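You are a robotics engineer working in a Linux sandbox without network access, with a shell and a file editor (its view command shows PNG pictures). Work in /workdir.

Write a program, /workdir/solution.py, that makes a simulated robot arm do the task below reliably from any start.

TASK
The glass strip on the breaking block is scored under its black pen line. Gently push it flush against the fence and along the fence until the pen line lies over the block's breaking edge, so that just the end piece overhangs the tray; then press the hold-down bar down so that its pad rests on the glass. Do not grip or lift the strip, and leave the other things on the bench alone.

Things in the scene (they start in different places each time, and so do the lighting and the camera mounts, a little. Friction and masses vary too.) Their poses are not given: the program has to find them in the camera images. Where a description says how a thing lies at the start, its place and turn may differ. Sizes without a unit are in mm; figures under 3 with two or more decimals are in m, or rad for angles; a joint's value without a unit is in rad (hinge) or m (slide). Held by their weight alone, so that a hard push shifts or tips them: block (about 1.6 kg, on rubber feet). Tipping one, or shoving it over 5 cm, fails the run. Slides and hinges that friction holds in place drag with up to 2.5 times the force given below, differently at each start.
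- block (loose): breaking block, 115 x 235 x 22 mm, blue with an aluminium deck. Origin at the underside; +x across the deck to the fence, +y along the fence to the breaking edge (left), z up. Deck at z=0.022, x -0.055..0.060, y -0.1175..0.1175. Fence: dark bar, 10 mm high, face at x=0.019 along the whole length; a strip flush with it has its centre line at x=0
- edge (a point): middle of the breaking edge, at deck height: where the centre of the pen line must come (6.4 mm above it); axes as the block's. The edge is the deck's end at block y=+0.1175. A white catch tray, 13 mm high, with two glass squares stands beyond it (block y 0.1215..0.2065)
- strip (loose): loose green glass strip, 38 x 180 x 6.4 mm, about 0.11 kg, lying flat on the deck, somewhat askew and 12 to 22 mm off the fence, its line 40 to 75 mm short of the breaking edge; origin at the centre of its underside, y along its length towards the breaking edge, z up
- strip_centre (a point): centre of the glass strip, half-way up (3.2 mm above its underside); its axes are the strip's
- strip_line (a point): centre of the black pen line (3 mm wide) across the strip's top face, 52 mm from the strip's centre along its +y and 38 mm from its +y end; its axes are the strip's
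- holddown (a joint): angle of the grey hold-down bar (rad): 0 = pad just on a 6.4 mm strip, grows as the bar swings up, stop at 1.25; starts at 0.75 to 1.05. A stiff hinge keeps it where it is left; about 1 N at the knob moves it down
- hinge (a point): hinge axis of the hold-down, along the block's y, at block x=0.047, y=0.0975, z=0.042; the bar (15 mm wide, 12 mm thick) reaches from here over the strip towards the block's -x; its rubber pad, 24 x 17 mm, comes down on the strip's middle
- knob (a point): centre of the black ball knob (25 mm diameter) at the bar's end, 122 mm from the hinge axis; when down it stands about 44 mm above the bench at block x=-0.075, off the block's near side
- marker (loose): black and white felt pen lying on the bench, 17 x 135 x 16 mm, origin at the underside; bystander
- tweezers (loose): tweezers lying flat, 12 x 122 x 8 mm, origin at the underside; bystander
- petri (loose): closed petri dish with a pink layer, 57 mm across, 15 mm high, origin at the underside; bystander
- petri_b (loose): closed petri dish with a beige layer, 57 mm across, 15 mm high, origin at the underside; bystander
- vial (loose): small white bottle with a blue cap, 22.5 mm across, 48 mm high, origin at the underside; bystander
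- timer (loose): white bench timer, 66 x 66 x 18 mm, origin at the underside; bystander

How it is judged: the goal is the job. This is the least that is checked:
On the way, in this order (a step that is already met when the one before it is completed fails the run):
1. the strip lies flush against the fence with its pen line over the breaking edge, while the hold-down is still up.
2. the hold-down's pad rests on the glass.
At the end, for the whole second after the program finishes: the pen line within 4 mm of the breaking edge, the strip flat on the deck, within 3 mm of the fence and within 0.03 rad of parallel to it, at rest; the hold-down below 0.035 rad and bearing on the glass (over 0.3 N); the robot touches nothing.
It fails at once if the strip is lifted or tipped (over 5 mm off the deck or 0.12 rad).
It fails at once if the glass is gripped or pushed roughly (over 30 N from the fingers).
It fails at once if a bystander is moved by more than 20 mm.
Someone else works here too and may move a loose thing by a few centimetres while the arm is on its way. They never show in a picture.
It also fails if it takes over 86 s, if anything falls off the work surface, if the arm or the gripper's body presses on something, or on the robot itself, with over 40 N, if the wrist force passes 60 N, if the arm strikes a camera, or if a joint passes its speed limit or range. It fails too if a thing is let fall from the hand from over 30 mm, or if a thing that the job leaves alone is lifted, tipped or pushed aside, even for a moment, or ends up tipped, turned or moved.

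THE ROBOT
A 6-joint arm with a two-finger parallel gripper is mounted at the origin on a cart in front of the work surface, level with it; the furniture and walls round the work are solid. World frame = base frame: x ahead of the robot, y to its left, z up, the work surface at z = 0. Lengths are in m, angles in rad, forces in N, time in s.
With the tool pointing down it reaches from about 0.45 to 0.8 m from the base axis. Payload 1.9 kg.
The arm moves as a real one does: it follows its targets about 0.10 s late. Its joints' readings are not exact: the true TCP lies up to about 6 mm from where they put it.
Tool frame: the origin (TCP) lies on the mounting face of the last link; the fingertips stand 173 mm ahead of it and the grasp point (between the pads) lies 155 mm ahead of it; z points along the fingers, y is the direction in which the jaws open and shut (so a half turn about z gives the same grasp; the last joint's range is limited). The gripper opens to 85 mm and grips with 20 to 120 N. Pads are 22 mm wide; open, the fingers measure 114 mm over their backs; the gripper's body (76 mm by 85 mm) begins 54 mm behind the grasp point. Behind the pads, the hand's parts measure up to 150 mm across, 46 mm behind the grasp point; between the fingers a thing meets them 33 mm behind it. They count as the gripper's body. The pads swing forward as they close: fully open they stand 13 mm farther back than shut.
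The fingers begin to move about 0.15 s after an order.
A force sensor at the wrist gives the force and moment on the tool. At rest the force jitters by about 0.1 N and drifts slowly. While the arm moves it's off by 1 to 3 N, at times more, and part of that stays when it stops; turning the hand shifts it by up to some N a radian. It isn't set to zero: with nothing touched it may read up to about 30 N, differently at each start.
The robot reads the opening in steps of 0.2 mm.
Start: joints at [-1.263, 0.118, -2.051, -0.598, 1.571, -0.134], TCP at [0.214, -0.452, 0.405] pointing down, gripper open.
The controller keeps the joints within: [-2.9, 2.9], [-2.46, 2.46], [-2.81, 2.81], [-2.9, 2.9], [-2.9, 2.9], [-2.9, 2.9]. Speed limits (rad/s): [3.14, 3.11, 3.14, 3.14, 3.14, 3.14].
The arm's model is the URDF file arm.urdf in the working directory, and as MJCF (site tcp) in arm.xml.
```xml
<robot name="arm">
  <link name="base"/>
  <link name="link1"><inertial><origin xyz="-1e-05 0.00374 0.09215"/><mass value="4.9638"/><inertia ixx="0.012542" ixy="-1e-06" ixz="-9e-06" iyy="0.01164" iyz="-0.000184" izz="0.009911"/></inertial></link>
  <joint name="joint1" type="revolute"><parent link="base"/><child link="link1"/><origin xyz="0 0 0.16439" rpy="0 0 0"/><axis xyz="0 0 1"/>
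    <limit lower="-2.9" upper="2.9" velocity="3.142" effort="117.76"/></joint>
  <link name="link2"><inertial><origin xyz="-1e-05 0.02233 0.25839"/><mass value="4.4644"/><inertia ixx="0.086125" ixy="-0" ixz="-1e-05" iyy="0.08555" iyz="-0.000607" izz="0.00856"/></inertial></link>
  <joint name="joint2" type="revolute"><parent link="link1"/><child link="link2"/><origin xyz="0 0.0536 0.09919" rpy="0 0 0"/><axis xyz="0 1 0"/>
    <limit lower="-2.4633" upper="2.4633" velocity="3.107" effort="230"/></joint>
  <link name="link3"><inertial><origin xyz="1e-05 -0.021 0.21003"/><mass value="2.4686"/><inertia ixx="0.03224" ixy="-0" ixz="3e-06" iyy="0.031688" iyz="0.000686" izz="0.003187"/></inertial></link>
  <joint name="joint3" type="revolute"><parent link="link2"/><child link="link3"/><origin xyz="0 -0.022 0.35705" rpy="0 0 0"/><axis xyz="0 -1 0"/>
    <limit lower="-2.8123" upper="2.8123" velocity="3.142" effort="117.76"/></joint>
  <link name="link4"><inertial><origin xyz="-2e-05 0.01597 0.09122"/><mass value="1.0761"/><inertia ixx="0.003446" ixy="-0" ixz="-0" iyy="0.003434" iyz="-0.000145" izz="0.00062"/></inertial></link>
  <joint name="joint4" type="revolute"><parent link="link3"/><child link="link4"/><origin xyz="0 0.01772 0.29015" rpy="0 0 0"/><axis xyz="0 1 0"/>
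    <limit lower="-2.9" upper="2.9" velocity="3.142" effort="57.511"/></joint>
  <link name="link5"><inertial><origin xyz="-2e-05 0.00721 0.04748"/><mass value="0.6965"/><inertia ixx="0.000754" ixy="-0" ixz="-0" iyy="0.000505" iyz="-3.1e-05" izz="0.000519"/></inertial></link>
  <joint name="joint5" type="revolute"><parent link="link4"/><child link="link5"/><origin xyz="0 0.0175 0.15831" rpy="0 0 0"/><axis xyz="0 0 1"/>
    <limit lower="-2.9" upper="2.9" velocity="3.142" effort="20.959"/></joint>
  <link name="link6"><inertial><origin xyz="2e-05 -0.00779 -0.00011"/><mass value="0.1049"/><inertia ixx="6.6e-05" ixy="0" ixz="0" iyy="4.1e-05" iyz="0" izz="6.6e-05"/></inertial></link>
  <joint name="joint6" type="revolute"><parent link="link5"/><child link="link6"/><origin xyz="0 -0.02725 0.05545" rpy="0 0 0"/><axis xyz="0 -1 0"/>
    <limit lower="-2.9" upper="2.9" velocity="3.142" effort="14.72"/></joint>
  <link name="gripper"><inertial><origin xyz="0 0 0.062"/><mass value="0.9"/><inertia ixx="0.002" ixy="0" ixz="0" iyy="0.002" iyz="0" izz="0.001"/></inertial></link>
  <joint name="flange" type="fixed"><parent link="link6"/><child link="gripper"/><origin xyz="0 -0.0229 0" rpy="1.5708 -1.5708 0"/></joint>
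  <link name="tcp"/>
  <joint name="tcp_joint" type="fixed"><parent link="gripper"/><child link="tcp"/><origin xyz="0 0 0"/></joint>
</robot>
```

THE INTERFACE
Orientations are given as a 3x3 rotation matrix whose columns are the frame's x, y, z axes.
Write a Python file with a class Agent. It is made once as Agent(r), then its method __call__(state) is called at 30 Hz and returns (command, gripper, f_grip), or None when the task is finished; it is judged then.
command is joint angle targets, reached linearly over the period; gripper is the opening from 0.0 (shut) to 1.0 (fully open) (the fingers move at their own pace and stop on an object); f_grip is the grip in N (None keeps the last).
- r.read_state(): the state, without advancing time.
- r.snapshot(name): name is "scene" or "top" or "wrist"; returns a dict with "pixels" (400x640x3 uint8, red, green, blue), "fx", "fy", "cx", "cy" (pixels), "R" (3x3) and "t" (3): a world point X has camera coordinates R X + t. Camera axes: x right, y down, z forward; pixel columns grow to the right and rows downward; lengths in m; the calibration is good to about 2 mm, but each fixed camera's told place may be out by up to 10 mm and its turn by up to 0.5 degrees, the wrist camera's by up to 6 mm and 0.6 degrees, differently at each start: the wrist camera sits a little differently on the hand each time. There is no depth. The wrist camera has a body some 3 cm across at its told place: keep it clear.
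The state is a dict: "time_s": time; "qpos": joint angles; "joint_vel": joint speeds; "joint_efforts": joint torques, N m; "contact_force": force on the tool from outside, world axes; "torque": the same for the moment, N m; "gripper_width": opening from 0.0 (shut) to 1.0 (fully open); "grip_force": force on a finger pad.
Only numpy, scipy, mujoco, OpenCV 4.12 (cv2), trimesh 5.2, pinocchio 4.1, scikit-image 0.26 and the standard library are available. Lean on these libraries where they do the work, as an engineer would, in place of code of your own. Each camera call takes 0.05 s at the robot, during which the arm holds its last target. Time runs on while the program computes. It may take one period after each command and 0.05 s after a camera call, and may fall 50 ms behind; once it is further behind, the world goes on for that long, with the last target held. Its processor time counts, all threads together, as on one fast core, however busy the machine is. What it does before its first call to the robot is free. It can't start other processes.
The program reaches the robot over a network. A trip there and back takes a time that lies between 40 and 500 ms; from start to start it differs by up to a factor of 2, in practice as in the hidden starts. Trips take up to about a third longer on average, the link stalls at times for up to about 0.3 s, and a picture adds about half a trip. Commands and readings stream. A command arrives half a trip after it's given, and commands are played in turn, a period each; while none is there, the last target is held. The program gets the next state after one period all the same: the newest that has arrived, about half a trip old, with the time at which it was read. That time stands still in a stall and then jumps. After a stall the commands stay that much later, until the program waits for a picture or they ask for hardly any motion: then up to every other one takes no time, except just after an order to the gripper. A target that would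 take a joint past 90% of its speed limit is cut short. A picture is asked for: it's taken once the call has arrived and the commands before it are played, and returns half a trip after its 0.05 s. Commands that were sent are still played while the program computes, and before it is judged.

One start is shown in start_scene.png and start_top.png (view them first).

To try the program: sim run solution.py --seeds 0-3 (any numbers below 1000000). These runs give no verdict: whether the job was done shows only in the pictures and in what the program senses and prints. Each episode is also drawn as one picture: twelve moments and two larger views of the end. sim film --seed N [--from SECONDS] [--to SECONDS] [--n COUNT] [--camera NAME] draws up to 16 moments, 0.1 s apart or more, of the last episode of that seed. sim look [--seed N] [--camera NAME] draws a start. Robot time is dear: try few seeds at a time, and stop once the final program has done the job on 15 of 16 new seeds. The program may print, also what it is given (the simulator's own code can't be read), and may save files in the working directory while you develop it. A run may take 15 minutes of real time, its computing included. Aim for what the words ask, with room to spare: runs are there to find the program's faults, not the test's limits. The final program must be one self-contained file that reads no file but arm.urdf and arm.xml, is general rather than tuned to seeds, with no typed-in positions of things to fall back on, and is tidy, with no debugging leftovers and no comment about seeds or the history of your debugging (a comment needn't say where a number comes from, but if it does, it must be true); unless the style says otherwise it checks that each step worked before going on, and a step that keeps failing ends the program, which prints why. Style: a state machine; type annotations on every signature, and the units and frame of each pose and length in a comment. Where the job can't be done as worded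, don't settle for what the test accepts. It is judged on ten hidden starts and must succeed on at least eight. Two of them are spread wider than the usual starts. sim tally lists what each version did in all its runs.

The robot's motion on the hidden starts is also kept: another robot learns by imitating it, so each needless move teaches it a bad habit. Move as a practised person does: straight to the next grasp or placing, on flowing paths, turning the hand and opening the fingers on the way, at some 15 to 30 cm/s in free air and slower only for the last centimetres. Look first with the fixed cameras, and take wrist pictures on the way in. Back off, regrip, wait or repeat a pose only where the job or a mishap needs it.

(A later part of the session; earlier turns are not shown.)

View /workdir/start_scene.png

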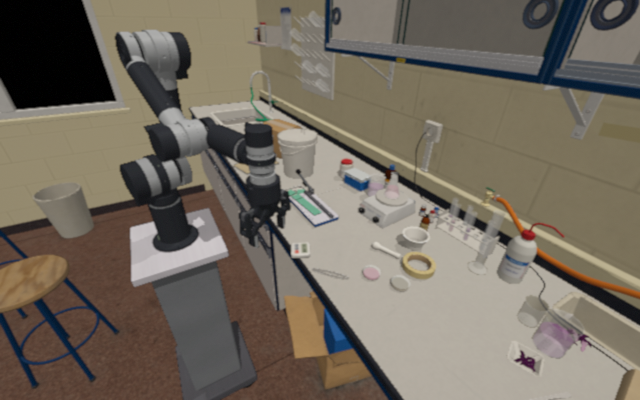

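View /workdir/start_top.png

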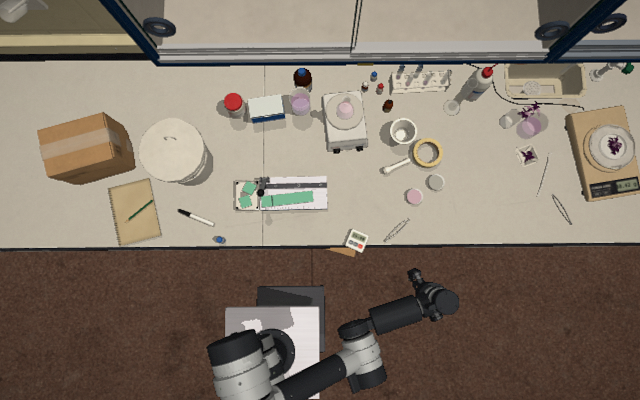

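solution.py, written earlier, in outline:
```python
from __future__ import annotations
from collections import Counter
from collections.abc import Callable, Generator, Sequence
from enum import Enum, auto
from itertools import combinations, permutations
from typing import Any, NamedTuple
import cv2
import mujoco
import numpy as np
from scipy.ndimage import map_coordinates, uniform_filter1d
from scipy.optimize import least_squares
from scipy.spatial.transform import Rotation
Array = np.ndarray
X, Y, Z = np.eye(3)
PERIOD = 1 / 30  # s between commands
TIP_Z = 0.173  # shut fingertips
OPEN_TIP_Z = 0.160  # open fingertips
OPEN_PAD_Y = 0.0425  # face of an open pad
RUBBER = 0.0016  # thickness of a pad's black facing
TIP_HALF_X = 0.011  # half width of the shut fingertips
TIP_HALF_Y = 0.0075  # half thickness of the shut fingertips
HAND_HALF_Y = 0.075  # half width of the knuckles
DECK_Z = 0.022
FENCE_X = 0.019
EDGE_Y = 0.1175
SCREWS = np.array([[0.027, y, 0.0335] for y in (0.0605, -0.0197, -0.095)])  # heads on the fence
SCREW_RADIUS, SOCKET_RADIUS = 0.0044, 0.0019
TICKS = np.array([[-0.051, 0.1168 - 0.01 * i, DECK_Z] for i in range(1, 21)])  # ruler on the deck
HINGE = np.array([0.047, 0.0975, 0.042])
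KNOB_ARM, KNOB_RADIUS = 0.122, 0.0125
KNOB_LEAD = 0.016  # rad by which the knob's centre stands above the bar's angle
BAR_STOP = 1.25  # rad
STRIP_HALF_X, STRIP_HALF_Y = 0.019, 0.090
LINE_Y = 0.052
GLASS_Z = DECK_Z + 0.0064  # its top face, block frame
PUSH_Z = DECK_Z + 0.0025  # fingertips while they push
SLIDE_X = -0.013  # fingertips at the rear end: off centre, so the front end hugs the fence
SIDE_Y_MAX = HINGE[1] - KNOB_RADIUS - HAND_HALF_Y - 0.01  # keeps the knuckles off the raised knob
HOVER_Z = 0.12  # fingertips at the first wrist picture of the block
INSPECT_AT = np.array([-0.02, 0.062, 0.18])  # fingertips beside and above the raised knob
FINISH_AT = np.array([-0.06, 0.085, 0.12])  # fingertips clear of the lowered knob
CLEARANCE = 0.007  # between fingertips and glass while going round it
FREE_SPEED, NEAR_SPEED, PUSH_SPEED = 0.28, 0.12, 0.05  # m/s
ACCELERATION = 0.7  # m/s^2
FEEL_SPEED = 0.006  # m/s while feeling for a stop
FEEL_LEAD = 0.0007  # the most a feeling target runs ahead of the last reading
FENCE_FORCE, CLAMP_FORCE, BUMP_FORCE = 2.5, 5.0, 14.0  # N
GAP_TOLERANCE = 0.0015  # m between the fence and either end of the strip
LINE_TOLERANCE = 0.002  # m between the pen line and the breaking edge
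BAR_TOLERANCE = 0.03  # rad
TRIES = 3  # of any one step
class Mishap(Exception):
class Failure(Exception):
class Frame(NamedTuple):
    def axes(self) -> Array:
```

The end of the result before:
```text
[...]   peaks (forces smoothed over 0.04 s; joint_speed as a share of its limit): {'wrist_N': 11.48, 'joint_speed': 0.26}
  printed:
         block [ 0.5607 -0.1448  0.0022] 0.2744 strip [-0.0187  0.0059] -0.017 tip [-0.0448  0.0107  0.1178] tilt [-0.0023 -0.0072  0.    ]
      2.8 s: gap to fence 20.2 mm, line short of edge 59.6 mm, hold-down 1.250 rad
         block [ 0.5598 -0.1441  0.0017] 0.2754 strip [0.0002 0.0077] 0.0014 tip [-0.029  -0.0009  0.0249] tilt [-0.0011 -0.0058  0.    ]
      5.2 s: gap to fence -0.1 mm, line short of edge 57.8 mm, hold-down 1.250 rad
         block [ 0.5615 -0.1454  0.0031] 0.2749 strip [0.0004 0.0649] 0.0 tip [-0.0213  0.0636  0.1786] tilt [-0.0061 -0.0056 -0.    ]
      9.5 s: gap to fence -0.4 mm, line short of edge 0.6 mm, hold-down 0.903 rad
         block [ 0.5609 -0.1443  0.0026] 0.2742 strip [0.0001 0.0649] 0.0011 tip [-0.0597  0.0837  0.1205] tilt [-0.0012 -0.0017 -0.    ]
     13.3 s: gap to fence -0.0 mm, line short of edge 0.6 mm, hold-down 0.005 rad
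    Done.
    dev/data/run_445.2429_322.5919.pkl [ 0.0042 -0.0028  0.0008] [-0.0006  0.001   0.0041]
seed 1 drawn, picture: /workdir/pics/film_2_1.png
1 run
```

```bash
cd /workdir; cat > dev/trace.py <<'E'
import pickle,sys,numpy as np
sys.path.insert(0,'.')
from solution import *
pics,log=pickle.load(open(sys.argv[1],'rb')); arm=Arm(); t0,t1=float(sys.argv[2]),float(sys.argv[3]); k=int(sys.argv[4])
for st,cmd,rf,b,n in log[::k]:
    if b is None or not t0<=st['time_s']<=t1: continue
    B=Frame(*b); f=lambda v,d=1:' '.join(f'{x:7.{d}f}' for x in v)
    print(f"{st['time_s']:6.2f} {n} cmd {f(1e3*B.local(cmd))} | meas {f(1e3*B.local(arm.hand(st['qpos']).origin),2)} | F {f((st['contact_force']-rf)@B.axes)}")
E
python dev/trace.py dev/data/run_445.2429_322.5919.pkl 2.5 15 2
```

View /workdir/pics/film_2_1.png

```text
  2.52 2 cmd   -36.3    -5.8   120.4 | meas  -58.13  -16.31  126.40 | F     1.5    -1.4    -1.7
  2.59 2 cmd   -35.2    -5.1   120.1 | meas  -49.03  -10.82  123.58 | F     2.2    -1.6    -3.1
  2.66 2 cmd   -35.0    -5.0   120.0 | meas  -42.27   -7.24  121.73 | F     2.0    -2.7    -1.8
  2.73 2 cmd   -35.0    -5.0   120.0 | meas  -38.05   -5.35  120.68 | F     1.7    -3.7    -2.8
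  2.98 3 cmd   -44.9    10.6   117.4 | meas  -45.19   10.77  118.21 | F     0.3     0.1    -0.2
  3.05 3 cmd   -45.2    10.3   115.6 | meas  -45.10   10.70  118.20 | F     0.4    -0.2    -0.2
  3.12 3 cmd   -45.9     9.6   111.0 | meas  -45.03   10.64  118.08 | F     0.3    -0.1     0.1
  3.18 3 cmd   -47.1     8.4   103.4 | meas  -44.91   10.54  117.89 | F     0.4     0.2    -0.0
  3.25 3 cmd   -48.8     6.8    92.8 | meas  -44.30   10.06  117.26 | F     0.9     0.5    -0.4
  3.32 3 cmd   -50.8     4.8    80.5 | meas  -43.10    9.10  115.23 | F     0.5    -0.0     0.4
  3.39 3 cmd   -52.7     3.0    68.7 | meas  -43.05    8.49  108.48 | F     1.0    -0.6     0.6
  3.46 3 cmd   -54.1     1.6    59.6 | meas  -44.43    7.46   98.62 | F     0.5     0.1     1.2
  3.52 3 cmd   -54.9     0.8    53.3 | meas  -46.19    6.15   88.00 | F    -2.0     0.4     0.5
  3.59 3 cmd   -55.3     0.5    49.1 | meas  -48.84    4.50   73.64 | F     0.2     0.0    -2.2
  3.66 3 cmd   -55.5     0.2    45.7 | meas  -50.99    3.39   62.65 | F     0.2    -0.1    -1.9
  3.72 3 cmd   -55.7     0.1    42.4 | meas  -52.22    2.70   55.64 | F     0.6    -0.1    -0.8
  3.78 3 cmd   -55.7     0.0    39.1 | meas  -52.89    2.06   50.47 | F     1.2     0.5    -0.3
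  3.86 3 cmd   -55.8    -0.0    35.8 | meas  -53.39    1.32   46.86 | F     0.5     0.3    -0.5
  3.92 3 cmd   -55.8    -0.0    32.4 | meas  -53.78    0.71   44.09 | F    -0.2     0.1    -0.8
  3.99 3 cmd   -55.8    -0.0    29.1 | meas  -54.22    0.31   40.95 | F    -0.2     0.4    -0.1
  4.06 3 cmd   -55.1    -0.0    25.9 | meas  -54.66    0.11   37.45 | F     1.3     0.4     0.1
  4.12 3 cmd   -52.2    -0.0    24.5 | meas  -55.02    0.03   33.84 | F     0.4    -0.2    -0.0
  4.19 3 cmd   -48.9    -0.0    24.5 | meas  -55.29    0.02   30.24 | F     0.1    -0.4     0.0
  4.26 3 cmd   -45.6    -0.0    24.5 | meas  -55.86    0.50   26.28 | F     0.4    -0.9     0.1
  4.32 3 cmd   -42.2    -0.0    24.5 | meas  -55.98    0.60   23.32 | F     0.4     0.1    -1.2
  4.39 3 cmd   -38.9     0.0    24.5 | meas  -52.24   -1.28   23.66 | F     0.1    -0.2     1.1
  4.46 3 cmd   -35.6     0.0    24.5 | meas  -47.99   -2.10   24.58 | F     0.4    -0.2     0.3
  4.53 3 cmd   -32.8    -0.0    24.5 | meas  -44.02   -2.00   25.02 | F     1.7    -0.1     0.1
  4.58 3 cmd   -31.3    -0.0    24.5 | meas  -40.74   -1.61   25.10 | F     0.5    -0.6     0.5
  4.65 3 cmd   -31.0    -0.0    24.5 | meas  -37.16   -1.13   25.03 | F     0.7    -1.0     0.6
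  4.72 3 cmd   -30.6     0.0    24.5 | meas  -33.97   -0.76   24.94 | F     0.6    -0.4     0.1
  4.79 3 cmd   -30.3    -0.0    24.5 | meas  -31.63   -0.47   24.86 | F     0.1    -0.0     0.5
  4.85 3 cmd   -30.2    -0.0    24.5 | meas  -30.94   -0.26   24.75 | F     0.7    -0.1     0.2
  4.92 3 cmd   -30.0    -0.0    24.5 | meas  -30.72   -0.06   24.59 | F     0.2    -0.1     0.1
  4.99 3 cmd   -29.8    -0.0    24.5 | meas  -30.49    0.01   24.54 | F    -0.3    -0.2     0.6
  5.05 3 cmd   -29.7     0.0    24.5 | meas  -30.39    0.01   24.51 | F    -1.6     0.2     1.2
  5.12 3 cmd   -29.7    -0.0    24.5 | meas  -30.34   -0.01   24.46 | F    -3.1     0.6     2.8
  5.18 4 cmd   -29.1    -0.9    24.9 | meas  -29.63   -0.88   24.86 | F    -4.8     1.3     4.1
  5.46 4 cmd   -29.6    -1.8    25.0 | meas  -29.49   -0.91   24.84 | F    -5.4     1.4     4.3
  5.52 4 cmd   -31.2    -4.6    25.1 | meas  -29.49   -0.91   24.84 | F    -5.4     1.2     4.6
  5.59 4 cmd   -34.0    -9.8    25.3 | meas  -29.49   -0.91   24.84 | F    -5.4     1.5     4.4
  5.65 4 cmd   -36.0   -17.9    25.5 | meas  -29.49   -0.91   24.84 | F    -5.6     1.5     4.3
  5.72 4 cmd   -36.0   -28.3    25.5 | meas  -29.76   -1.38   24.79 | F     0.5     0.9    -0.9
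  5.79 4 cmd   -36.0   -40.0    25.5 | meas  -31.51   -5.65   25.11 | F     0.8     1.2    -0.8
  5.85 4 cmd   -36.0   -52.0    25.5 | meas  -33.44  -12.06   25.33 | F     0.3     1.0    -0.3
  5.92 4 cmd   -36.0   -64.0    25.5 | meas  -34.66  -22.22   25.46 | F    -0.4     1.5    -1.1
  5.99 4 cmd   -36.0   -75.5    25.5 | meas  -34.90  -35.77   25.67 | F    -1.3    -0.6    -0.1
  6.05 4 cmd   -36.0   -85.3    25.5 | meas  -34.94  -46.56   25.73 | F     0.9    -1.1     1.1
  6.12 4 cmd   -35.5   -92.7    25.5 | meas  -35.02  -58.74   25.70 | F     1.2     1.1    -0.1
  6.18 4 cmd   -32.3   -97.6    25.3 | meas  -35.08  -70.52   25.68 | F     0.8     0.2     0.4
  6.25 4 cmd   -26.7   -99.6    25.1 | meas  -35.10  -81.18   25.72 | F     0.9     0.8     1.0
  6.32 4 cmd   -20.6   -99.8    24.8 | meas  -34.77  -89.74   25.71 | F    -0.3    -0.4    -1.0
  6.39 4 cmd   -15.7   -98.4    24.6 | meas  -32.43  -96.26   25.51 | F    -0.2     0.2    -0.2
  6.45 4 cmd   -13.5   -95.5    24.5 | meas  -29.07  -99.71   25.35 | F     0.5    -0.9    -0.8
  6.53 4 cmd   -12.9   -92.2    24.5 | meas  -23.74 -102.30   25.13 | F     0.6    -1.2    -0.1
  6.58 4 cmd   -12.8   -88.9    24.5 | meas  -19.25 -101.81   24.95 | F     0.3    -0.4     0.4
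  6.66 4 cmd   -12.8   -85.6    24.5 | meas  -15.27  -98.51   24.68 | F    -0.3    -0.2    -0.9
  6.72 4 cmd   -12.7   -82.2    24.5 | meas  -13.35  -95.51   24.42 | F    -0.3    -1.4     0.9
  6.79 4 cmd   -12.7   -78.9    24.5 | meas  -13.18  -91.01   22.95 | F    -1.2    -5.2     5.4
  6.86 4 cmd   -12.6   -75.6    24.5 | meas  -13.13  -87.47   23.01 | F     1.0    -2.9     3.1
  6.92 4 cmd   -12.6   -72.2    24.5 | meas  -13.30  -83.55   23.06 | F    -0.3    -1.6     1.4
  6.98 4 cmd   -12.5   -68.9    24.5 | meas  -13.33  -80.12   23.10 | F     0.3    -1.4     0.3
  7.05 4 cmd   -12.5   -65.6    24.5 | meas  -13.26  -76.35   23.16 | F     1.1    -0.7    -0.8
  7.12 4 cmd   -12.4   -62.2    24.5 | meas  -13.10  -72.81   23.30 | F     0.1     1.0     0.1
  7.19 4 cmd   -12.4   -58.9    24.5 | meas  -12.84  -69.13   23.64 | F    -0.0     0.2    -0.7
  7.26 4 cmd   -12.3   -55.6    24.5 | meas  -12.67  -65.93   23.92 | F     0.2    -0.9    -0.6
  7.33 4 cmd   -12.3   -52.2    24.5 | meas  -12.56  -62.71   24.12 | F    -0.1    -0.9    -0.1
  7.39 4 cmd   -12.2   -48.9    24.5 | meas  -12.47  -59.47   24.25 | F    -0.1    -1.1    -0.5
  7.46 4 cmd   -12.2   -45.6    24.5 | meas  -12.41  -56.20   24.33 | F     0.7    -0.8     0.6
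  7.53 4 cmd   -12.1   -42.2    24.5 | meas  -12.35  -52.92   24.38 | F    -0.2    -0.6    -0.7
  7.59 4 cmd   -12.0   -39.0    24.5 | meas  -12.30  -49.62   24.41 | F    -0.2    -0.6    -0.6
  7.66 4 cmd   -12.0   -36.6    24.5 | meas  -12.24  -46.32   24.44 | F    -0.8    -1.0     0.3
  7.72 4 cmd   -12.0   -35.0    24.5 | meas  -12.18  -43.01   24.47 | F     0.4    -0.9     0.0
  7.78 4 cmd   -12.0   -33.9    24.5 | meas  -12.13  -40.20   24.49 | F    -0.3    -1.3     0.5
  7.85 4 cmd   -12.0   -32.9    24.5 | meas  -12.08  -37.42   24.50 | F    -0.3     0.4    -0.1
  7.92 4 cmd   -12.0   -32.2    24.5 | meas  -12.03  -35.27   24.51 | F    -0.2    -0.7     0.2
  7.98 4 cmd   -12.0   -32.0    24.5 | meas  -12.00  -34.19   24.51 | F     0.0    -0.7     0.2
  8.05 4 cmd   -12.0   -32.0    24.6 | meas  -11.99  -33.25   24.52 | F     0.1     0.0    -0.3
  8.12 4 cmd   -12.1   -32.3    25.5 | meas  -11.99  -32.48   24.52 | F     0.9    -0.6     0.0
  8.18 4 cmd   -12.3   -33.4    28.6 | meas  -11.99  -32.16   24.52 | F     0.9    -0.5    -0.1
  8.26 4 cmd   -12.8   -35.1    34.4 | meas  -11.98  -32.10   24.63 | F     0.5    -0.3    -0.3
  8.32 4 cmd   -13.0   -36.0    43.4 | meas  -11.66  -32.36   25.66 | F     0.2     0.4    -0.7
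  8.38 4 cmd   -13.0   -36.0    55.1 | meas  -11.41  -32.58   27.81 | F     0.4    -0.2     0.3
  8.46 4 cmd   -13.0   -35.8    67.8 | meas  -12.14  -32.05   32.07 | F     0.9     0.2    -1.6
  8.53 4 cmd   -13.1   -33.9    79.6 | meas  -12.82  -32.11   39.45 | F     0.0     0.0    -1.6
  8.58 4 cmd   -13.4   -29.9    90.2 | meas  -13.10  -32.14   48.63 | F     1.0     1.0    -1.4
  8.65 4 cmd   -13.9   -23.8   100.0 | meas  -13.03  -32.21   61.18 | F     0.0     0.5    -0.5
  8.72 4 cmd   -14.5   -14.9   109.4 | meas  -13.13  -32.12   74.25 | F     0.5    -0.4    -0.7
  8.78 4 cmd   -15.3    -3.5   119.8 | meas  -13.20  -31.28   86.77 | F     1.1    -1.2    -0.9
  8.85 4 cmd   -16.2     9.4   131.7 | meas  -12.82  -27.81   98.37 | F     0.8    -2.2     0.4
  8.93 4 cmd   -17.2    22.7   143.9 | meas  -13.53  -19.26  109.24 | F    -0.7     0.0    -1.2
  8.98 4 cmd   -18.0    34.7   154.9 | meas  -14.56   -9.88  117.45 | F     0.1    -1.2    -0.7
  9.05 4 cmd   -18.8    44.6   164.0 | meas  -15.72    2.61  128.10 | F     1.9    -1.0    -1.6
  9.12 4 cmd   -19.3    52.2   171.0 | meas  -16.59   15.75  140.15 | F     0.2     0.2     0.3
  9.19 4 cmd   -19.7    57.6   175.9 | meas  -17.25   29.66  153.66 | F     1.2    -0.2     1.2
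  9.26 4 cmd   -19.9    60.6   178.7 | meas  -17.70   40.18  164.02 | F     1.3     0.6     0.8
  9.32 4 cmd   -20.0    61.8   179.8 | meas  -18.07   47.60  171.16 | F     0.8     0.5    -0.3
  9.38 4 cmd   -20.0    62.0   180.0 | meas  -18.45   53.94  177.07 | F    -0.8     0.4     0.4
  9.45 4 cmd   -20.0    62.0   180.0 | meas  -18.87   58.12  180.28 | F     0.2     1.0     0.3
  9.71 5 cmd   -21.2    64.0   178.4 | meas  -21.31   63.07  178.92 | F     0.1     0.1     0.1
  9.78 5 cmd   -20.7    65.6   177.5 | meas  -21.35   63.10  178.87 | F     0.2    -0.1     0.1
  9.84 5 cmd   -19.4    69.6   175.5 | meas  -21.38   63.12  178.83 | F     0.0     0.0     0.3
  9.91 5 cmd   -17.3    76.2   172.1 | meas  -21.34   63.50  178.70 | F    -0.1    -0.3     0.1
  9.98 5 cmd   -14.8    83.9   168.1 | meas  -21.29   65.34  177.96 | F     0.2    -0.1    -0.1
 10.04 5 cmd   -12.6    90.6   164.6 | meas  -20.55   68.35  176.83 | F     0.5    -1.1     0.7
 10.11 5 cmd   -11.7    95.1   161.7 | meas  -18.36   73.64  174.51 | F     0.1    -0.5     1.4
 10.18 5 cmd   -13.0    97.1   158.8 | meas  -15.66   81.94  169.88 | F     0.0     0.7     1.9
 10.25 5 cmd   -15.1    97.5   156.3 | meas  -13.57   89.40  165.41 | F     0.6     0.3     0.9
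 10.31 5 cmd   -17.5    97.5   153.9 | meas  -12.43   94.21  162.27 | F     1.3    -0.6     0.1
 10.38 5 cmd   -20.4    97.5   151.3 | meas  -12.74   97.44  159.03 | F     0.7    -0.0     0.2
 10.45 5 cmd   -24.8    97.5   148.1 | meas  -14.45   98.54  156.49 | F     0.2     0.3     1.1
 10.52 5 cmd   -30.6    97.5   143.9 | meas  -16.38   99.59  154.22 | F     0.3    -0.9    -0.1
 10.57 5 cmd   -36.7    97.5   138.8 | meas  -18.33   99.90  152.41 | F     0.7    -0.4     1.6
 10.65 5 cmd   -42.6    97.5   133.4 | meas  -22.36   99.55  149.48 | F     0.4     2.1     3.1
 10.72 5 cmd   -48.2    97.5   127.7 | meas  -27.92   99.47  145.37 | F    -0.2     1.8     2.7
 10.78 5 cmd   -53.4    97.5   121.6 | meas  -33.33   99.34  141.24 | F     0.5     1.8     1.1
 10.85 5 cmd   -58.2    97.5   115.2 | meas  -40.17   99.17  135.32 | F     0.3     1.8     2.2
 10.92 5 cmd   -62.6    97.5   108.5 | meas  -45.88   99.08  129.65 | F     1.6     0.7     2.1
 10.98 5 cmd   -66.6    97.5   101.6 | meas  -51.20   99.03  123.67 | F     1.1    -0.2     2.1
 11.05 5 cmd   -70.1    97.5    94.4 | meas  -56.13   98.99  117.38 | F    -0.2     0.6     2.4
 11.11 5 cmd   -73.1    97.5    87.0 | meas  -60.10   98.97  111.64 | F     0.4     0.3     2.0
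 11.18 5 cmd   -75.6    97.5    79.4 | meas  -64.75   98.96  103.94 | F     0.6     0.7     1.7
 11.25 5 cmd   -77.5    97.5    72.4 | meas  -68.40   98.96   96.82 | F     1.7     0.7     2.0
 11.32 5 cmd   -78.6    97.5    66.9 | meas  -71.57   98.97   89.46 | F     1.3     3.0     1.8
 11.38 5 cmd   -79.2    97.5    63.0 | meas  -73.97   99.00   82.86 | F     1.4     1.0     2.0
 11.45 5 cmd   -79.6    97.5    60.2 | meas  -76.49   99.10   74.55 | F     0.9    -0.4     0.4
 11.51 5 cmd   -79.8    97.5    58.7 | meas  -77.92   99.19   68.94 | F     1.0    -1.0    -0.0
 11.58 5 cmd   -79.8    97.5    58.3 | meas  -78.99   99.23   63.61 | F     0.6     0.2     0.9
 11.64 5 cmd   -79.8    97.5    57.9 | meas  -79.38   99.12   60.83 | F     0.4     0.5     1.0
 11.72 5 cmd   -79.8    97.5    57.6 | meas  -79.71   98.90   58.67 | F     0.1     0.5     1.1
 11.78 5 cmd   -79.8    97.5    57.4 | meas  -79.78   98.64   58.09 | F     0.0     1.3     1.0
 11.84 5 cmd   -79.8    97.5    57.4 | meas  -79.65   98.25   58.09 | F    -0.5     0.4     1.3
 11.92 5 cmd   -79.8    97.5    57.3 | meas  -79.58   97.93   58.05 | F    -0.5     1.4     1.3
 11.97 5 cmd   -79.8    97.5    57.2 | meas  -79.58   97.82   57.91 | F    -0.4     0.9     1.3
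 12.05 5 cmd   -79.8    97.5    57.0 | meas  -79.63   97.76   57.70 | F     0.0     1.1     1.2
 12.12 5 cmd   -79.8    97.5    56.9 | meas  -79.67   97.73   57.58 | F     0.2     1.2     1.2
 12.18 5 cmd   -79.8    97.5    56.8 | meas  -79.68   97.69   57.47 | F    -0.2     1.2     1.3
 12.24 5 cmd   -79.8    97.5    56.6 | meas  -79.69   97.67   57.25 | F    -0.0     1.1     1.6
 12.31 5 cmd   -79.8    97.5    56.3 | meas  -79.72   97.66   57.01 | F     0.1     1.3     1.3
 12.38 5 cmd   -79.8    97.5    56.2 | meas  -79.69   97.64   56.87 | F    -0.6     1.7     2.8
 12.45 5 cmd   -79.8    97.5    56.0 | meas  -79.64   97.61   56.75 | F    -1.7     2.5     4.9
 12.52 5 cmd   -79.8    97.5    56.4 | meas  -79.60   97.58   56.60 | F    -3.6     3.7     7.4
 12.57 5 cmd   -79.8    97.5    58.4 | meas  -79.56   97.56   56.50 | F    -4.5     4.2     8.9
 12.64 5 cmd   -79.9    97.5    63.0 | meas  -79.54   97.55   56.44 | F    -5.5     4.6     9.6
 12.71 5 cmd   -79.8    97.4    69.9 | meas  -79.54   97.55   56.44 | F    -5.2     4.5     9.9
 12.78 5 cmd   -78.4    96.5    78.4 | meas  -79.61   97.56   56.86 | F    -0.1     0.7     1.7
 12.85 5 cmd   -74.7    94.2    87.9 | meas  -81.01   98.34   58.99 | F     0.4     0.2    -0.7
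 12.92 5 cmd   -70.0    91.3    98.2 | meas  -82.17   98.98   64.21 | F     0.5     0.3     0.6
 12.97 5 cmd   -65.7    88.6   107.5 | meas  -81.78   98.72   70.92 | F     0.0     0.3     0.5
 13.05 5 cmd   -62.7    86.7   114.2 | meas  -78.49   96.57   81.50 | F    -1.0     1.0     0.4
 13.12 5 cmd   -60.9    85.5   118.1 | meas  -73.72   93.45   91.97 | F     0.3     1.7     0.9
 13.18 5 cmd   -60.1    85.1   119.7 | meas  -68.72   90.19  102.20 | F     0.7     1.0     1.3
 13.24 5 cmd   -60.0    85.0   120.0 | meas  -65.17   87.87  109.53 | F     1.5     0.0     0.8
 13.32 5 cmd   -60.0    85.0   120.0 | meas  -62.36   86.04  115.50 | F     1.1     0.6     0.5
```

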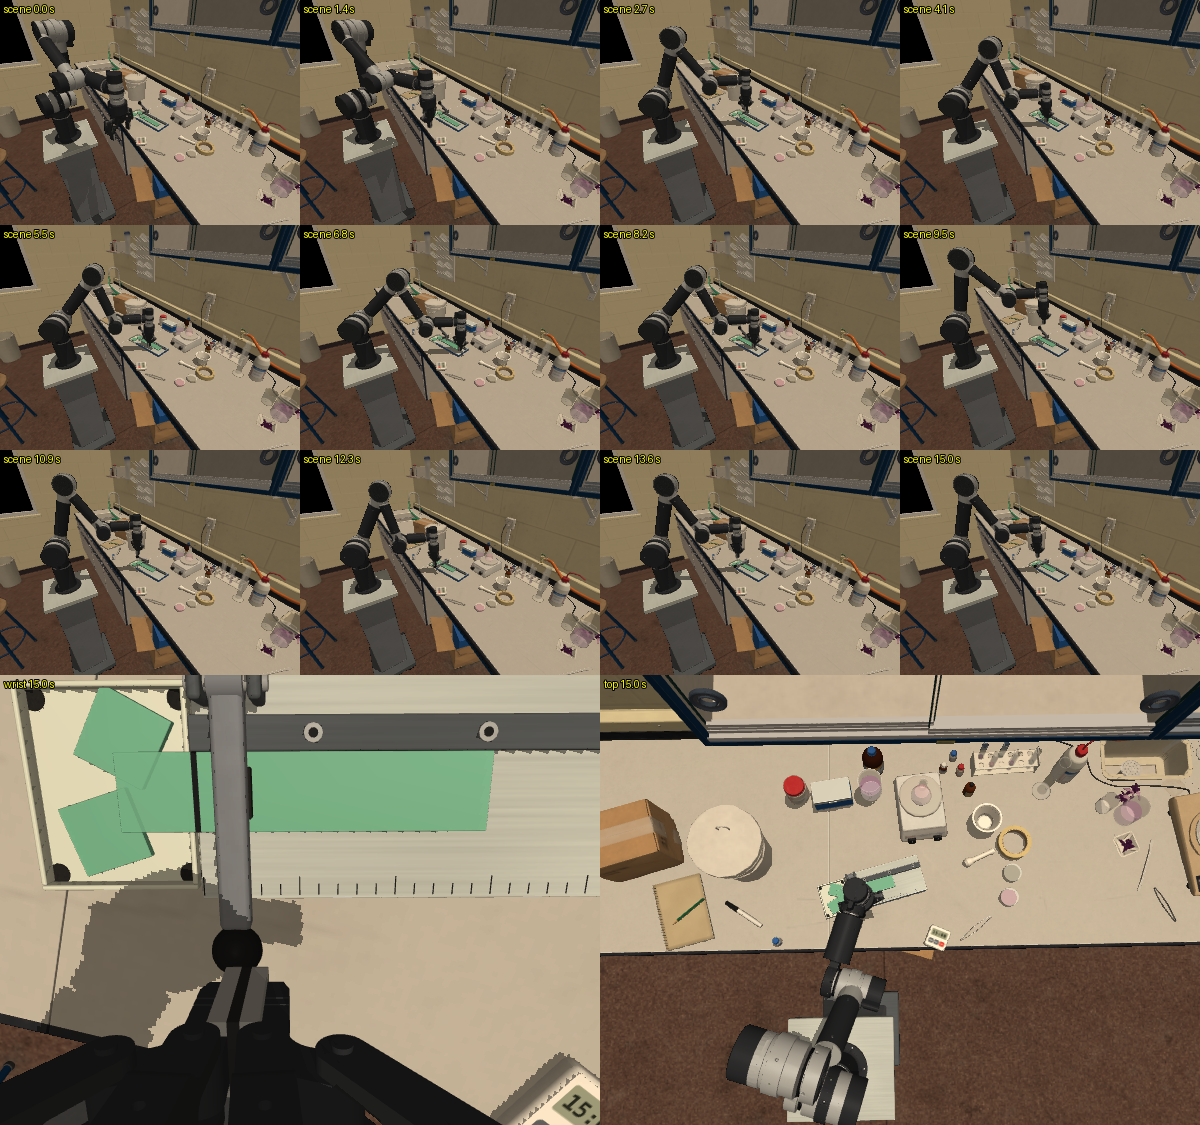

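```bash
cd /workdir; cat > dev/jt.py <<'E'
import pickle,sys,numpy as np
sys.path.insert(0,'.')
from solution import *
np.set_printoptions(precision=2,suppress=True,linewidth=200,sign=' ',floatmode='fixed')
pics,log=pickle.load(open(sys.argv[1],'rb')); arm=Arm()
L=[l for l in log if l[4]==4]; q=L[0][0]['qpos']; Q=[]
for st,cmd,rf,b,n in L: q=arm.solve(Frame(cmd,b[1]),q); Q.append(q)
Q=np.array(Q); M=np.array([l[0]['qpos'] for l in L]); T=np.array([l[0]['time_s'] for l in L]); E=np.array([l[0]['joint_efforts'] for l in L])
tc=T[5]+(np.arange(len(T))-5)/30
best=min(np.arange(.1,.4,.005),key=lambda d:np.abs(np.stack([np.interp(T-d,tc,Q[:,j]) for j in range(6)],1)-M)[5:].mean()); print(best)
C=np.stack([np.interp(T-best,tc,Q[:,j]) for j in range(6)],1); V=np.gradient(C,axis=0)*30
for i in range(3,100): print(f'{T[i]:.2f}',' '.join(f'{x:6.0f}' for x in 1e3*V[i,:4]),'| err',' '.join(f'{x:6.2f}' for x in 1e3*(M-C)[i]),'|',E[i,:4])
E
python dev/jt.py dev/data/run_445.2429_322.5919.pkl
```

```text
0.22500000000000012
5.49      0      0      0      0 | err  -0.37  -0.31  -0.80   0.12  -0.14   1.07 | [  6.71 -18.03  14.73  -2.05]
5.52      0      0      0      0 | err  -0.38  -0.31  -0.80   0.12  -0.14   1.08 | [  6.63 -18.04  14.73  -2.05]
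5.55      0      0      0      0 | err  -0.38  -0.32  -0.80   0.12  -0.14   1.08 | [  6.16 -18.08  14.75  -2.04]
5.59     -2     -0      0      0 | err  -0.38  -0.32  -0.81   0.12  -0.13   1.07 | [  4.26 -18.25  14.81  -1.99]
5.62    -13     -1      1      1 | err  -0.23  -0.31  -0.81   0.10  -0.14   1.21 | [  2.00 -18.43  14.90  -1.92]
5.65    -42     -2      2      5 | err   0.50  -0.26  -0.85   0.03  -0.14   1.95 | [ -2.78 -18.83  15.12  -1.77]
5.69    -61     -3      4      7 | err   2.37  -0.17  -0.94  -0.07  -0.02   3.68 | [ -8.74 -19.60  15.28  -1.78]
5.72   -105     -5      7     12 | err   3.53  -0.01  -0.83   0.05   0.02   3.90 | [-10.77 -20.02  14.81  -1.85]
5.76   -155     -5     17     23 | err   5.13   0.21  -0.19   0.29   0.03   2.48 | [-11.58 -19.29  15.15  -1.54]
5.79   -149      1     35     34 | err   5.82   0.35   0.60   0.74   0.02   1.21 | [-10.86 -16.72  16.96  -1.24]
5.82   -169     17     89     72 | err   5.98   0.43   1.20   1.25   0.02   0.87 | [ -9.98 -14.99  18.65  -1.03]
5.85   -230     56    220    164 | err   5.86   0.39   1.58   1.83   0.02   1.05 | [ -8.86 -13.49  20.21  -0.95]
5.89   -209     75    273    198 | err   5.10   0.01   0.96   1.80   0.01   1.10 | [ -8.11 -13.83  19.86  -1.14]
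5.92   -189     84    293    209 | err   4.40  -0.21   0.60   1.57   0.01   0.82 | [ -7.67 -14.74  18.86  -1.26]
5.95   -255    119    408    290 | err   3.57  -0.27   0.56   1.27   0.01   0.61 | [ -6.81 -16.30  17.28  -1.34]
5.99   -261    127    431    304 | err   2.94  -0.21   0.73   0.83   0.00   0.83 | [ -6.43 -17.62  16.14  -1.36]
6.03   -204    103    346    243 | err   2.63  -0.11   0.84   0.56   0.01   1.05 | [ -6.26 -18.29  15.77  -1.39]
6.05   -202    107    353    246 | err   2.45  -0.05   0.91   0.42   0.01   1.13 | [ -6.18 -18.62  15.72  -1.41]
6.08   -229    125    409    284 | err   2.24   0.04   0.98   0.33  -0.00   1.15 | [ -6.10 -18.96  15.77  -1.45]
6.12   -252    145    466    321 | err   2.11   0.09   0.92   0.22   0.01   1.21 | [ -5.92 -19.37  15.70  -1.50]
6.16   -219    130    414    284 | err   2.03   0.10   0.76   0.04   0.00   1.34 | [ -5.46 -20.15  15.21  -1.60]
6.18   -181    112    352    240 | err   2.02   0.09   0.62  -0.13   0.00   1.45 | [ -5.08 -20.78  14.71  -1.67]
6.22   -192    123    382    260 | err   1.99   0.06   0.46  -0.39  -0.00   1.62 | [ -4.52 -21.69  13.95  -1.76]
6.25   -189    126    388    262 | err   1.92   0.09   0.43  -0.61  -0.00   1.77 | [ -3.82 -22.23  13.56  -1.79]
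6.29   -145    104    317    213 | err   1.85   0.27   0.86  -0.49  -0.00   2.02 | [ -2.62 -21.70  14.42  -1.65]
6.32    -98    103    305    203 | err   1.88   0.43   1.26  -0.21  -0.01   2.28 | [ -1.90 -21.03  15.31  -1.57]
6.36    -64    122    356    233 | err   1.63   0.53   1.51   0.16  -0.02   2.50 | [ -0.97 -20.16  16.51  -1.51]
6.39     -3    118    333    215 | err   1.37   0.44   1.31   0.24  -0.01   2.62 | [ -0.63 -20.19  16.68  -1.57]
6.42     32    107    296    189 | err   0.77   0.26   0.95   0.12   0.02   1.91 | [  4.08 -20.90  16.14  -1.69]
6.45     67    106    287    182 | err  -0.75   0.14   0.65  -0.07  -0.02   0.46 | [  8.45 -21.60  15.58  -1.74]
6.48    111    128    343    215 | err  -2.96   0.07   0.54  -0.25  -0.01  -1.97 | [  9.66 -22.71  14.71  -1.79]
6.53    119    117    309    192 | err  -4.83   0.06   0.48  -0.51  -0.01  -2.33 | [  9.27 -24.97  12.64  -2.03]
6.56     93     76    198    122 | err  -5.30  -0.03   0.01  -1.08   0.00  -1.27 | [  8.13 -27.19  10.62  -2.26]
6.58    103     50    126     76 | err  -5.28  -0.08  -0.34  -1.55  -0.00  -0.96 | [  7.18 -28.41   9.57  -2.34]
6.62    107     23     52     28 | err  -4.81   0.19  -0.06  -1.64   0.01  -1.41 | [  5.83 -28.88   9.45  -2.30]
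6.66     82     -8    -31    -23 | err  -4.11   0.45   0.41  -1.25   0.01  -1.59 | [  5.18 -28.83   7.89  -2.67]
6.69     64    -20    -62    -42 | err  -3.29   0.99   2.29   0.03   0.01  -1.36 | [  4.87 -34.22   2.61  -4.10]
6.72     57    -30    -88    -58 | err  -2.71   1.74   3.71   1.51   0.01  -1.12 | [  4.94 -38.62   1.15  -5.54]
6.75     68    -45   -130    -86 | err  -2.03   2.97   4.83   3.89   0.01  -0.89 | [  5.18 -43.98   1.49  -7.62]
6.79     67    -47   -136    -89 | err  -1.70   3.95   5.06   4.20  -0.47  -0.71 | [  8.35 -43.09   1.27  -5.76]
6.83     59    -41   -120    -79 | err  -1.62   4.07   4.71   2.95  -0.31  -0.55 | [  7.53 -42.64   2.38  -5.92]
6.86     60    -41   -120    -79 | err  -1.51   3.75   3.90   2.60  -0.35  -0.42 | [  7.64 -41.47   3.04  -5.98]
6.89     60    -41   -120    -79 | err  -1.32   3.28   3.02   2.37  -0.32  -0.33 | [  7.30 -40.88   3.69  -6.28]
6.92     60    -40   -119    -79 | err  -1.09   2.78   2.17   2.35  -0.31  -0.27 | [  7.01 -40.69   4.18  -6.54]
6.96     53    -35   -104    -69 | err  -0.81   2.34   1.43   2.31  -0.28  -0.22 | [  6.69 -40.84   4.55  -6.75]
6.98     60    -40   -118    -78 | err  -0.59   2.06   0.98   2.26  -0.27  -0.19 | [  6.47 -41.08   4.79  -6.90]
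7.03     61    -40   -118    -78 | err  -0.25   1.71   0.38   2.17  -0.25  -0.14 | [  6.15 -41.54   5.08  -7.10]
7.05     61    -39   -117    -78 | err  -0.05   1.55   0.12   2.09  -0.24  -0.11 | [  5.98 -41.80   5.22  -7.21]
7.09     61    -39   -117    -77 | err   0.21   1.33  -0.19   1.90  -0.24  -0.08 | [  5.83 -42.09   5.33  -7.29]
7.12     61    -39   -116    -77 | err   0.32   1.21  -0.30   1.72  -0.23  -0.06 | [  5.82 -42.12   5.28  -7.27]
7.16     69    -43   -130    -87 | err   0.45   1.00  -0.35   1.38  -0.23  -0.02 | [  5.87 -42.01   5.13  -7.23]
7.19     62    -38   -115    -77 | err   0.47   0.83  -0.33   1.14  -0.24   0.00 | [  5.93 -41.86   5.02  -7.22]
7.22     62    -38   -114    -76 | err   0.47   0.67  -0.30   0.95  -0.24   0.02 | [  6.01 -41.74   4.95  -7.22]
7.26     62    -38   -114    -76 | err   0.45   0.53  -0.28   0.79  -0.24   0.04 | [  6.04 -41.63   4.91  -7.22]
7.29     62    -37   -113    -76 | err   0.41   0.41  -0.25   0.65  -0.24   0.05 | [  6.06 -41.56   4.88  -7.22]
7.33     55    -33    -99    -66 | err   0.38   0.31  -0.25   0.53  -0.24   0.07 | [  6.08 -41.49   4.85  -7.22]
7.35     63    -37   -112    -75 | err   0.35   0.25  -0.24   0.46  -0.24   0.08 | [  6.08 -41.47   4.85  -7.23]
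7.39     71    -41   -126    -85 | err   0.31   0.16  -0.23   0.36  -0.24   0.08 | [  6.09 -41.42   4.82  -7.22]
7.42     63    -36   -111    -75 | err   0.28   0.11  -0.24   0.28  -0.24   0.09 | [  6.10 -41.38   4.80  -7.23]
7.46     55    -32    -97    -65 | err   0.25   0.07  -0.25   0.22  -0.25   0.10 | [  6.11 -41.35   4.78  -7.23]
7.48     64    -36   -110    -75 | err   0.22   0.05  -0.24   0.18  -0.24   0.10 | [  6.13 -41.31   4.77  -7.23]
7.53     64    -36   -110    -74 | err   0.20   0.01  -0.24   0.13  -0.25   0.11 | [  6.15 -41.26   4.75  -7.25]
7.55     64    -35   -109    -74 | err   0.18   0.00  -0.25   0.10  -0.25   0.12 | [  6.17 -41.22   4.74  -7.24]
7.59     64    -35   -109    -74 | err   0.14  -0.02  -0.25   0.06  -0.25   0.12 | [  6.19 -41.14   4.70  -7.24]
7.62     64    -35   -108    -73 | err   0.14  -0.03  -0.25   0.04  -0.26   0.12 | [  6.22 -41.10   4.69  -7.24]
7.66     65    -35   -108    -73 | err   0.12  -0.04  -0.25  -0.00  -0.25   0.13 | [  6.23 -41.01   4.66  -7.24]
7.68     65    -34   -107    -73 | err   0.11  -0.06  -0.25  -0.02  -0.26   0.13 | [  6.24 -40.96   4.63  -7.24]
7.72     73    -38   -120    -82 | err   0.09  -0.07  -0.23  -0.05  -0.25   0.14 | [  6.17 -40.79   4.69  -7.21]
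7.76     57    -29    -92    -63 | err   0.07  -0.06  -0.18  -0.01  -0.26   0.10 | [  5.95 -40.51   4.89  -7.16]
7.78     54    -27    -86    -59 | err   0.02  -0.05  -0.10   0.04  -0.25   0.03 | [  5.74 -40.25   5.11  -7.13]
7.82     55    -28    -88    -60 | err  -0.01  -0.04  -0.03   0.12  -0.25  -0.07 | [  5.45 -39.91   5.39  -7.08]
7.85     51    -26    -81    -56 | err   0.02  -0.07  -0.03   0.17  -0.26  -0.15 | [  5.24 -39.66   5.57  -7.06]
7.89     41    -21    -66    -45 | err   0.09  -0.10  -0.05   0.20  -0.25  -0.20 | [  5.18 -39.56   5.60  -7.06]
7.92     28    -14    -45    -31 | err   0.16  -0.13  -0.08   0.19  -0.25  -0.20 | [  5.33 -39.72   5.41  -7.10]
7.96     21    -10    -33    -23 | err   0.22  -0.14  -0.13   0.12  -0.26  -0.13 | [  5.57 -39.97   5.12  -7.14]
7.98     19    -10    -31    -21 | err   0.23  -0.12  -0.12   0.08  -0.26  -0.08 | [  5.71 -40.14   4.95  -7.15]
8.02     21    -11    -34    -23 | err   0.16  -0.06  -0.03   0.06  -0.26  -0.04 | [  5.80 -40.23   4.85  -7.14]
8.05     19    -10    -31    -21 | err   0.08  -0.01   0.08   0.07  -0.25  -0.04 | [  5.79 -40.18   4.89  -7.10]
8.08     17     -9    -27    -19 | err  -0.01   0.03   0.16   0.06  -0.25  -0.07 | [  5.67 -40.06   4.97  -7.06]
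8.12     12     -6    -20    -14 | err  -0.04   0.04   0.20   0.07  -0.24  -0.09 | [  5.53 -39.93   5.03  -7.04]
8.16      6     -3    -10     -7 | err  -0.04   0.04   0.19   0.06  -0.24  -0.11 | [  5.49 -39.89   5.03  -7.05]
8.18      3     -1     -5     -3 | err  -0.02   0.04   0.18   0.06  -0.24  -0.11 | [  5.51 -40.04   4.97  -7.04]
8.22      1     -2     -2      0 | err  -0.01  -0.00   0.14   0.08  -0.24  -0.09 | [  5.52 -40.75   4.90  -6.97]
8.26     -1     -6      0      7 | err   0.00  -0.10   0.09  -0.01  -0.22  -0.07 | [  5.06 -42.85   5.00  -6.26]
8.28     -5    -26      3     29 | err   0.07  -0.15   0.06  -0.34  -0.22  -0.01 | [  4.37 -44.65   5.24  -5.27]
8.32     -9    -46      5     52 | err   0.36  -0.13  -0.12  -1.95  -0.22   0.29 | [  2.45 -48.30   6.08  -2.17]
8.35    -16    -77      9     87 | err   0.68  -0.14  -0.29  -3.37  -0.22   0.62 | [  0.73 -50.37   6.91  -0.44]
8.38    -32   -156     20    176 | err   1.40  -0.09  -0.73  -3.82  -0.22   1.33 | [ -2.17 -52.42   8.45  -0.25]
8.43    -42   -218     28    245 | err   2.80   0.10  -1.64  -2.52  -0.23   2.68 | [ -5.95 -55.11  10.81  -0.90]
8.46    -40   -260     28    288 | err   4.07   0.11  -2.59  -1.23  -0.22   3.02 | [ -6.74 -57.10  12.61  -1.15]
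8.49    -30   -326     23    349 | err   4.92   0.13  -3.51  -0.46  -0.22   2.49 | [ -5.59 -57.34  13.75  -1.30]
8.53    -13   -334     14    348 | err   5.22   0.24  -4.12  -0.31  -0.22   2.27 | [ -5.03 -56.42  14.88  -1.08]
8.55     -3   -385     13    398 | err   5.18   0.37  -4.44  -0.44  -0.22   2.38 | [ -5.02 -54.70  16.06  -0.95]
8.58     -0   -538     27    565 | err   5.04   0.70  -4.78  -0.93  -0.23   2.38 | [ -5.16 -51.47  16.81  -1.00]
8.62      1   -496     34    530 | err   5.05   0.92  -5.13  -1.87  -0.22   2.38 | [ -4.30 -46.88  16.31  -1.27]
8.65      6   -438     31    469 | err   4.98   0.81  -5.33  -2.57  -0.23   2.33 | [ -2.75 -44.12  15.48  -1.44]
8.68     21   -495     19    514 | err   4.63   0.52  -5.52  -3.64  -0.23   1.96 | [  0.43 -40.98  14.33  -1.58]
```

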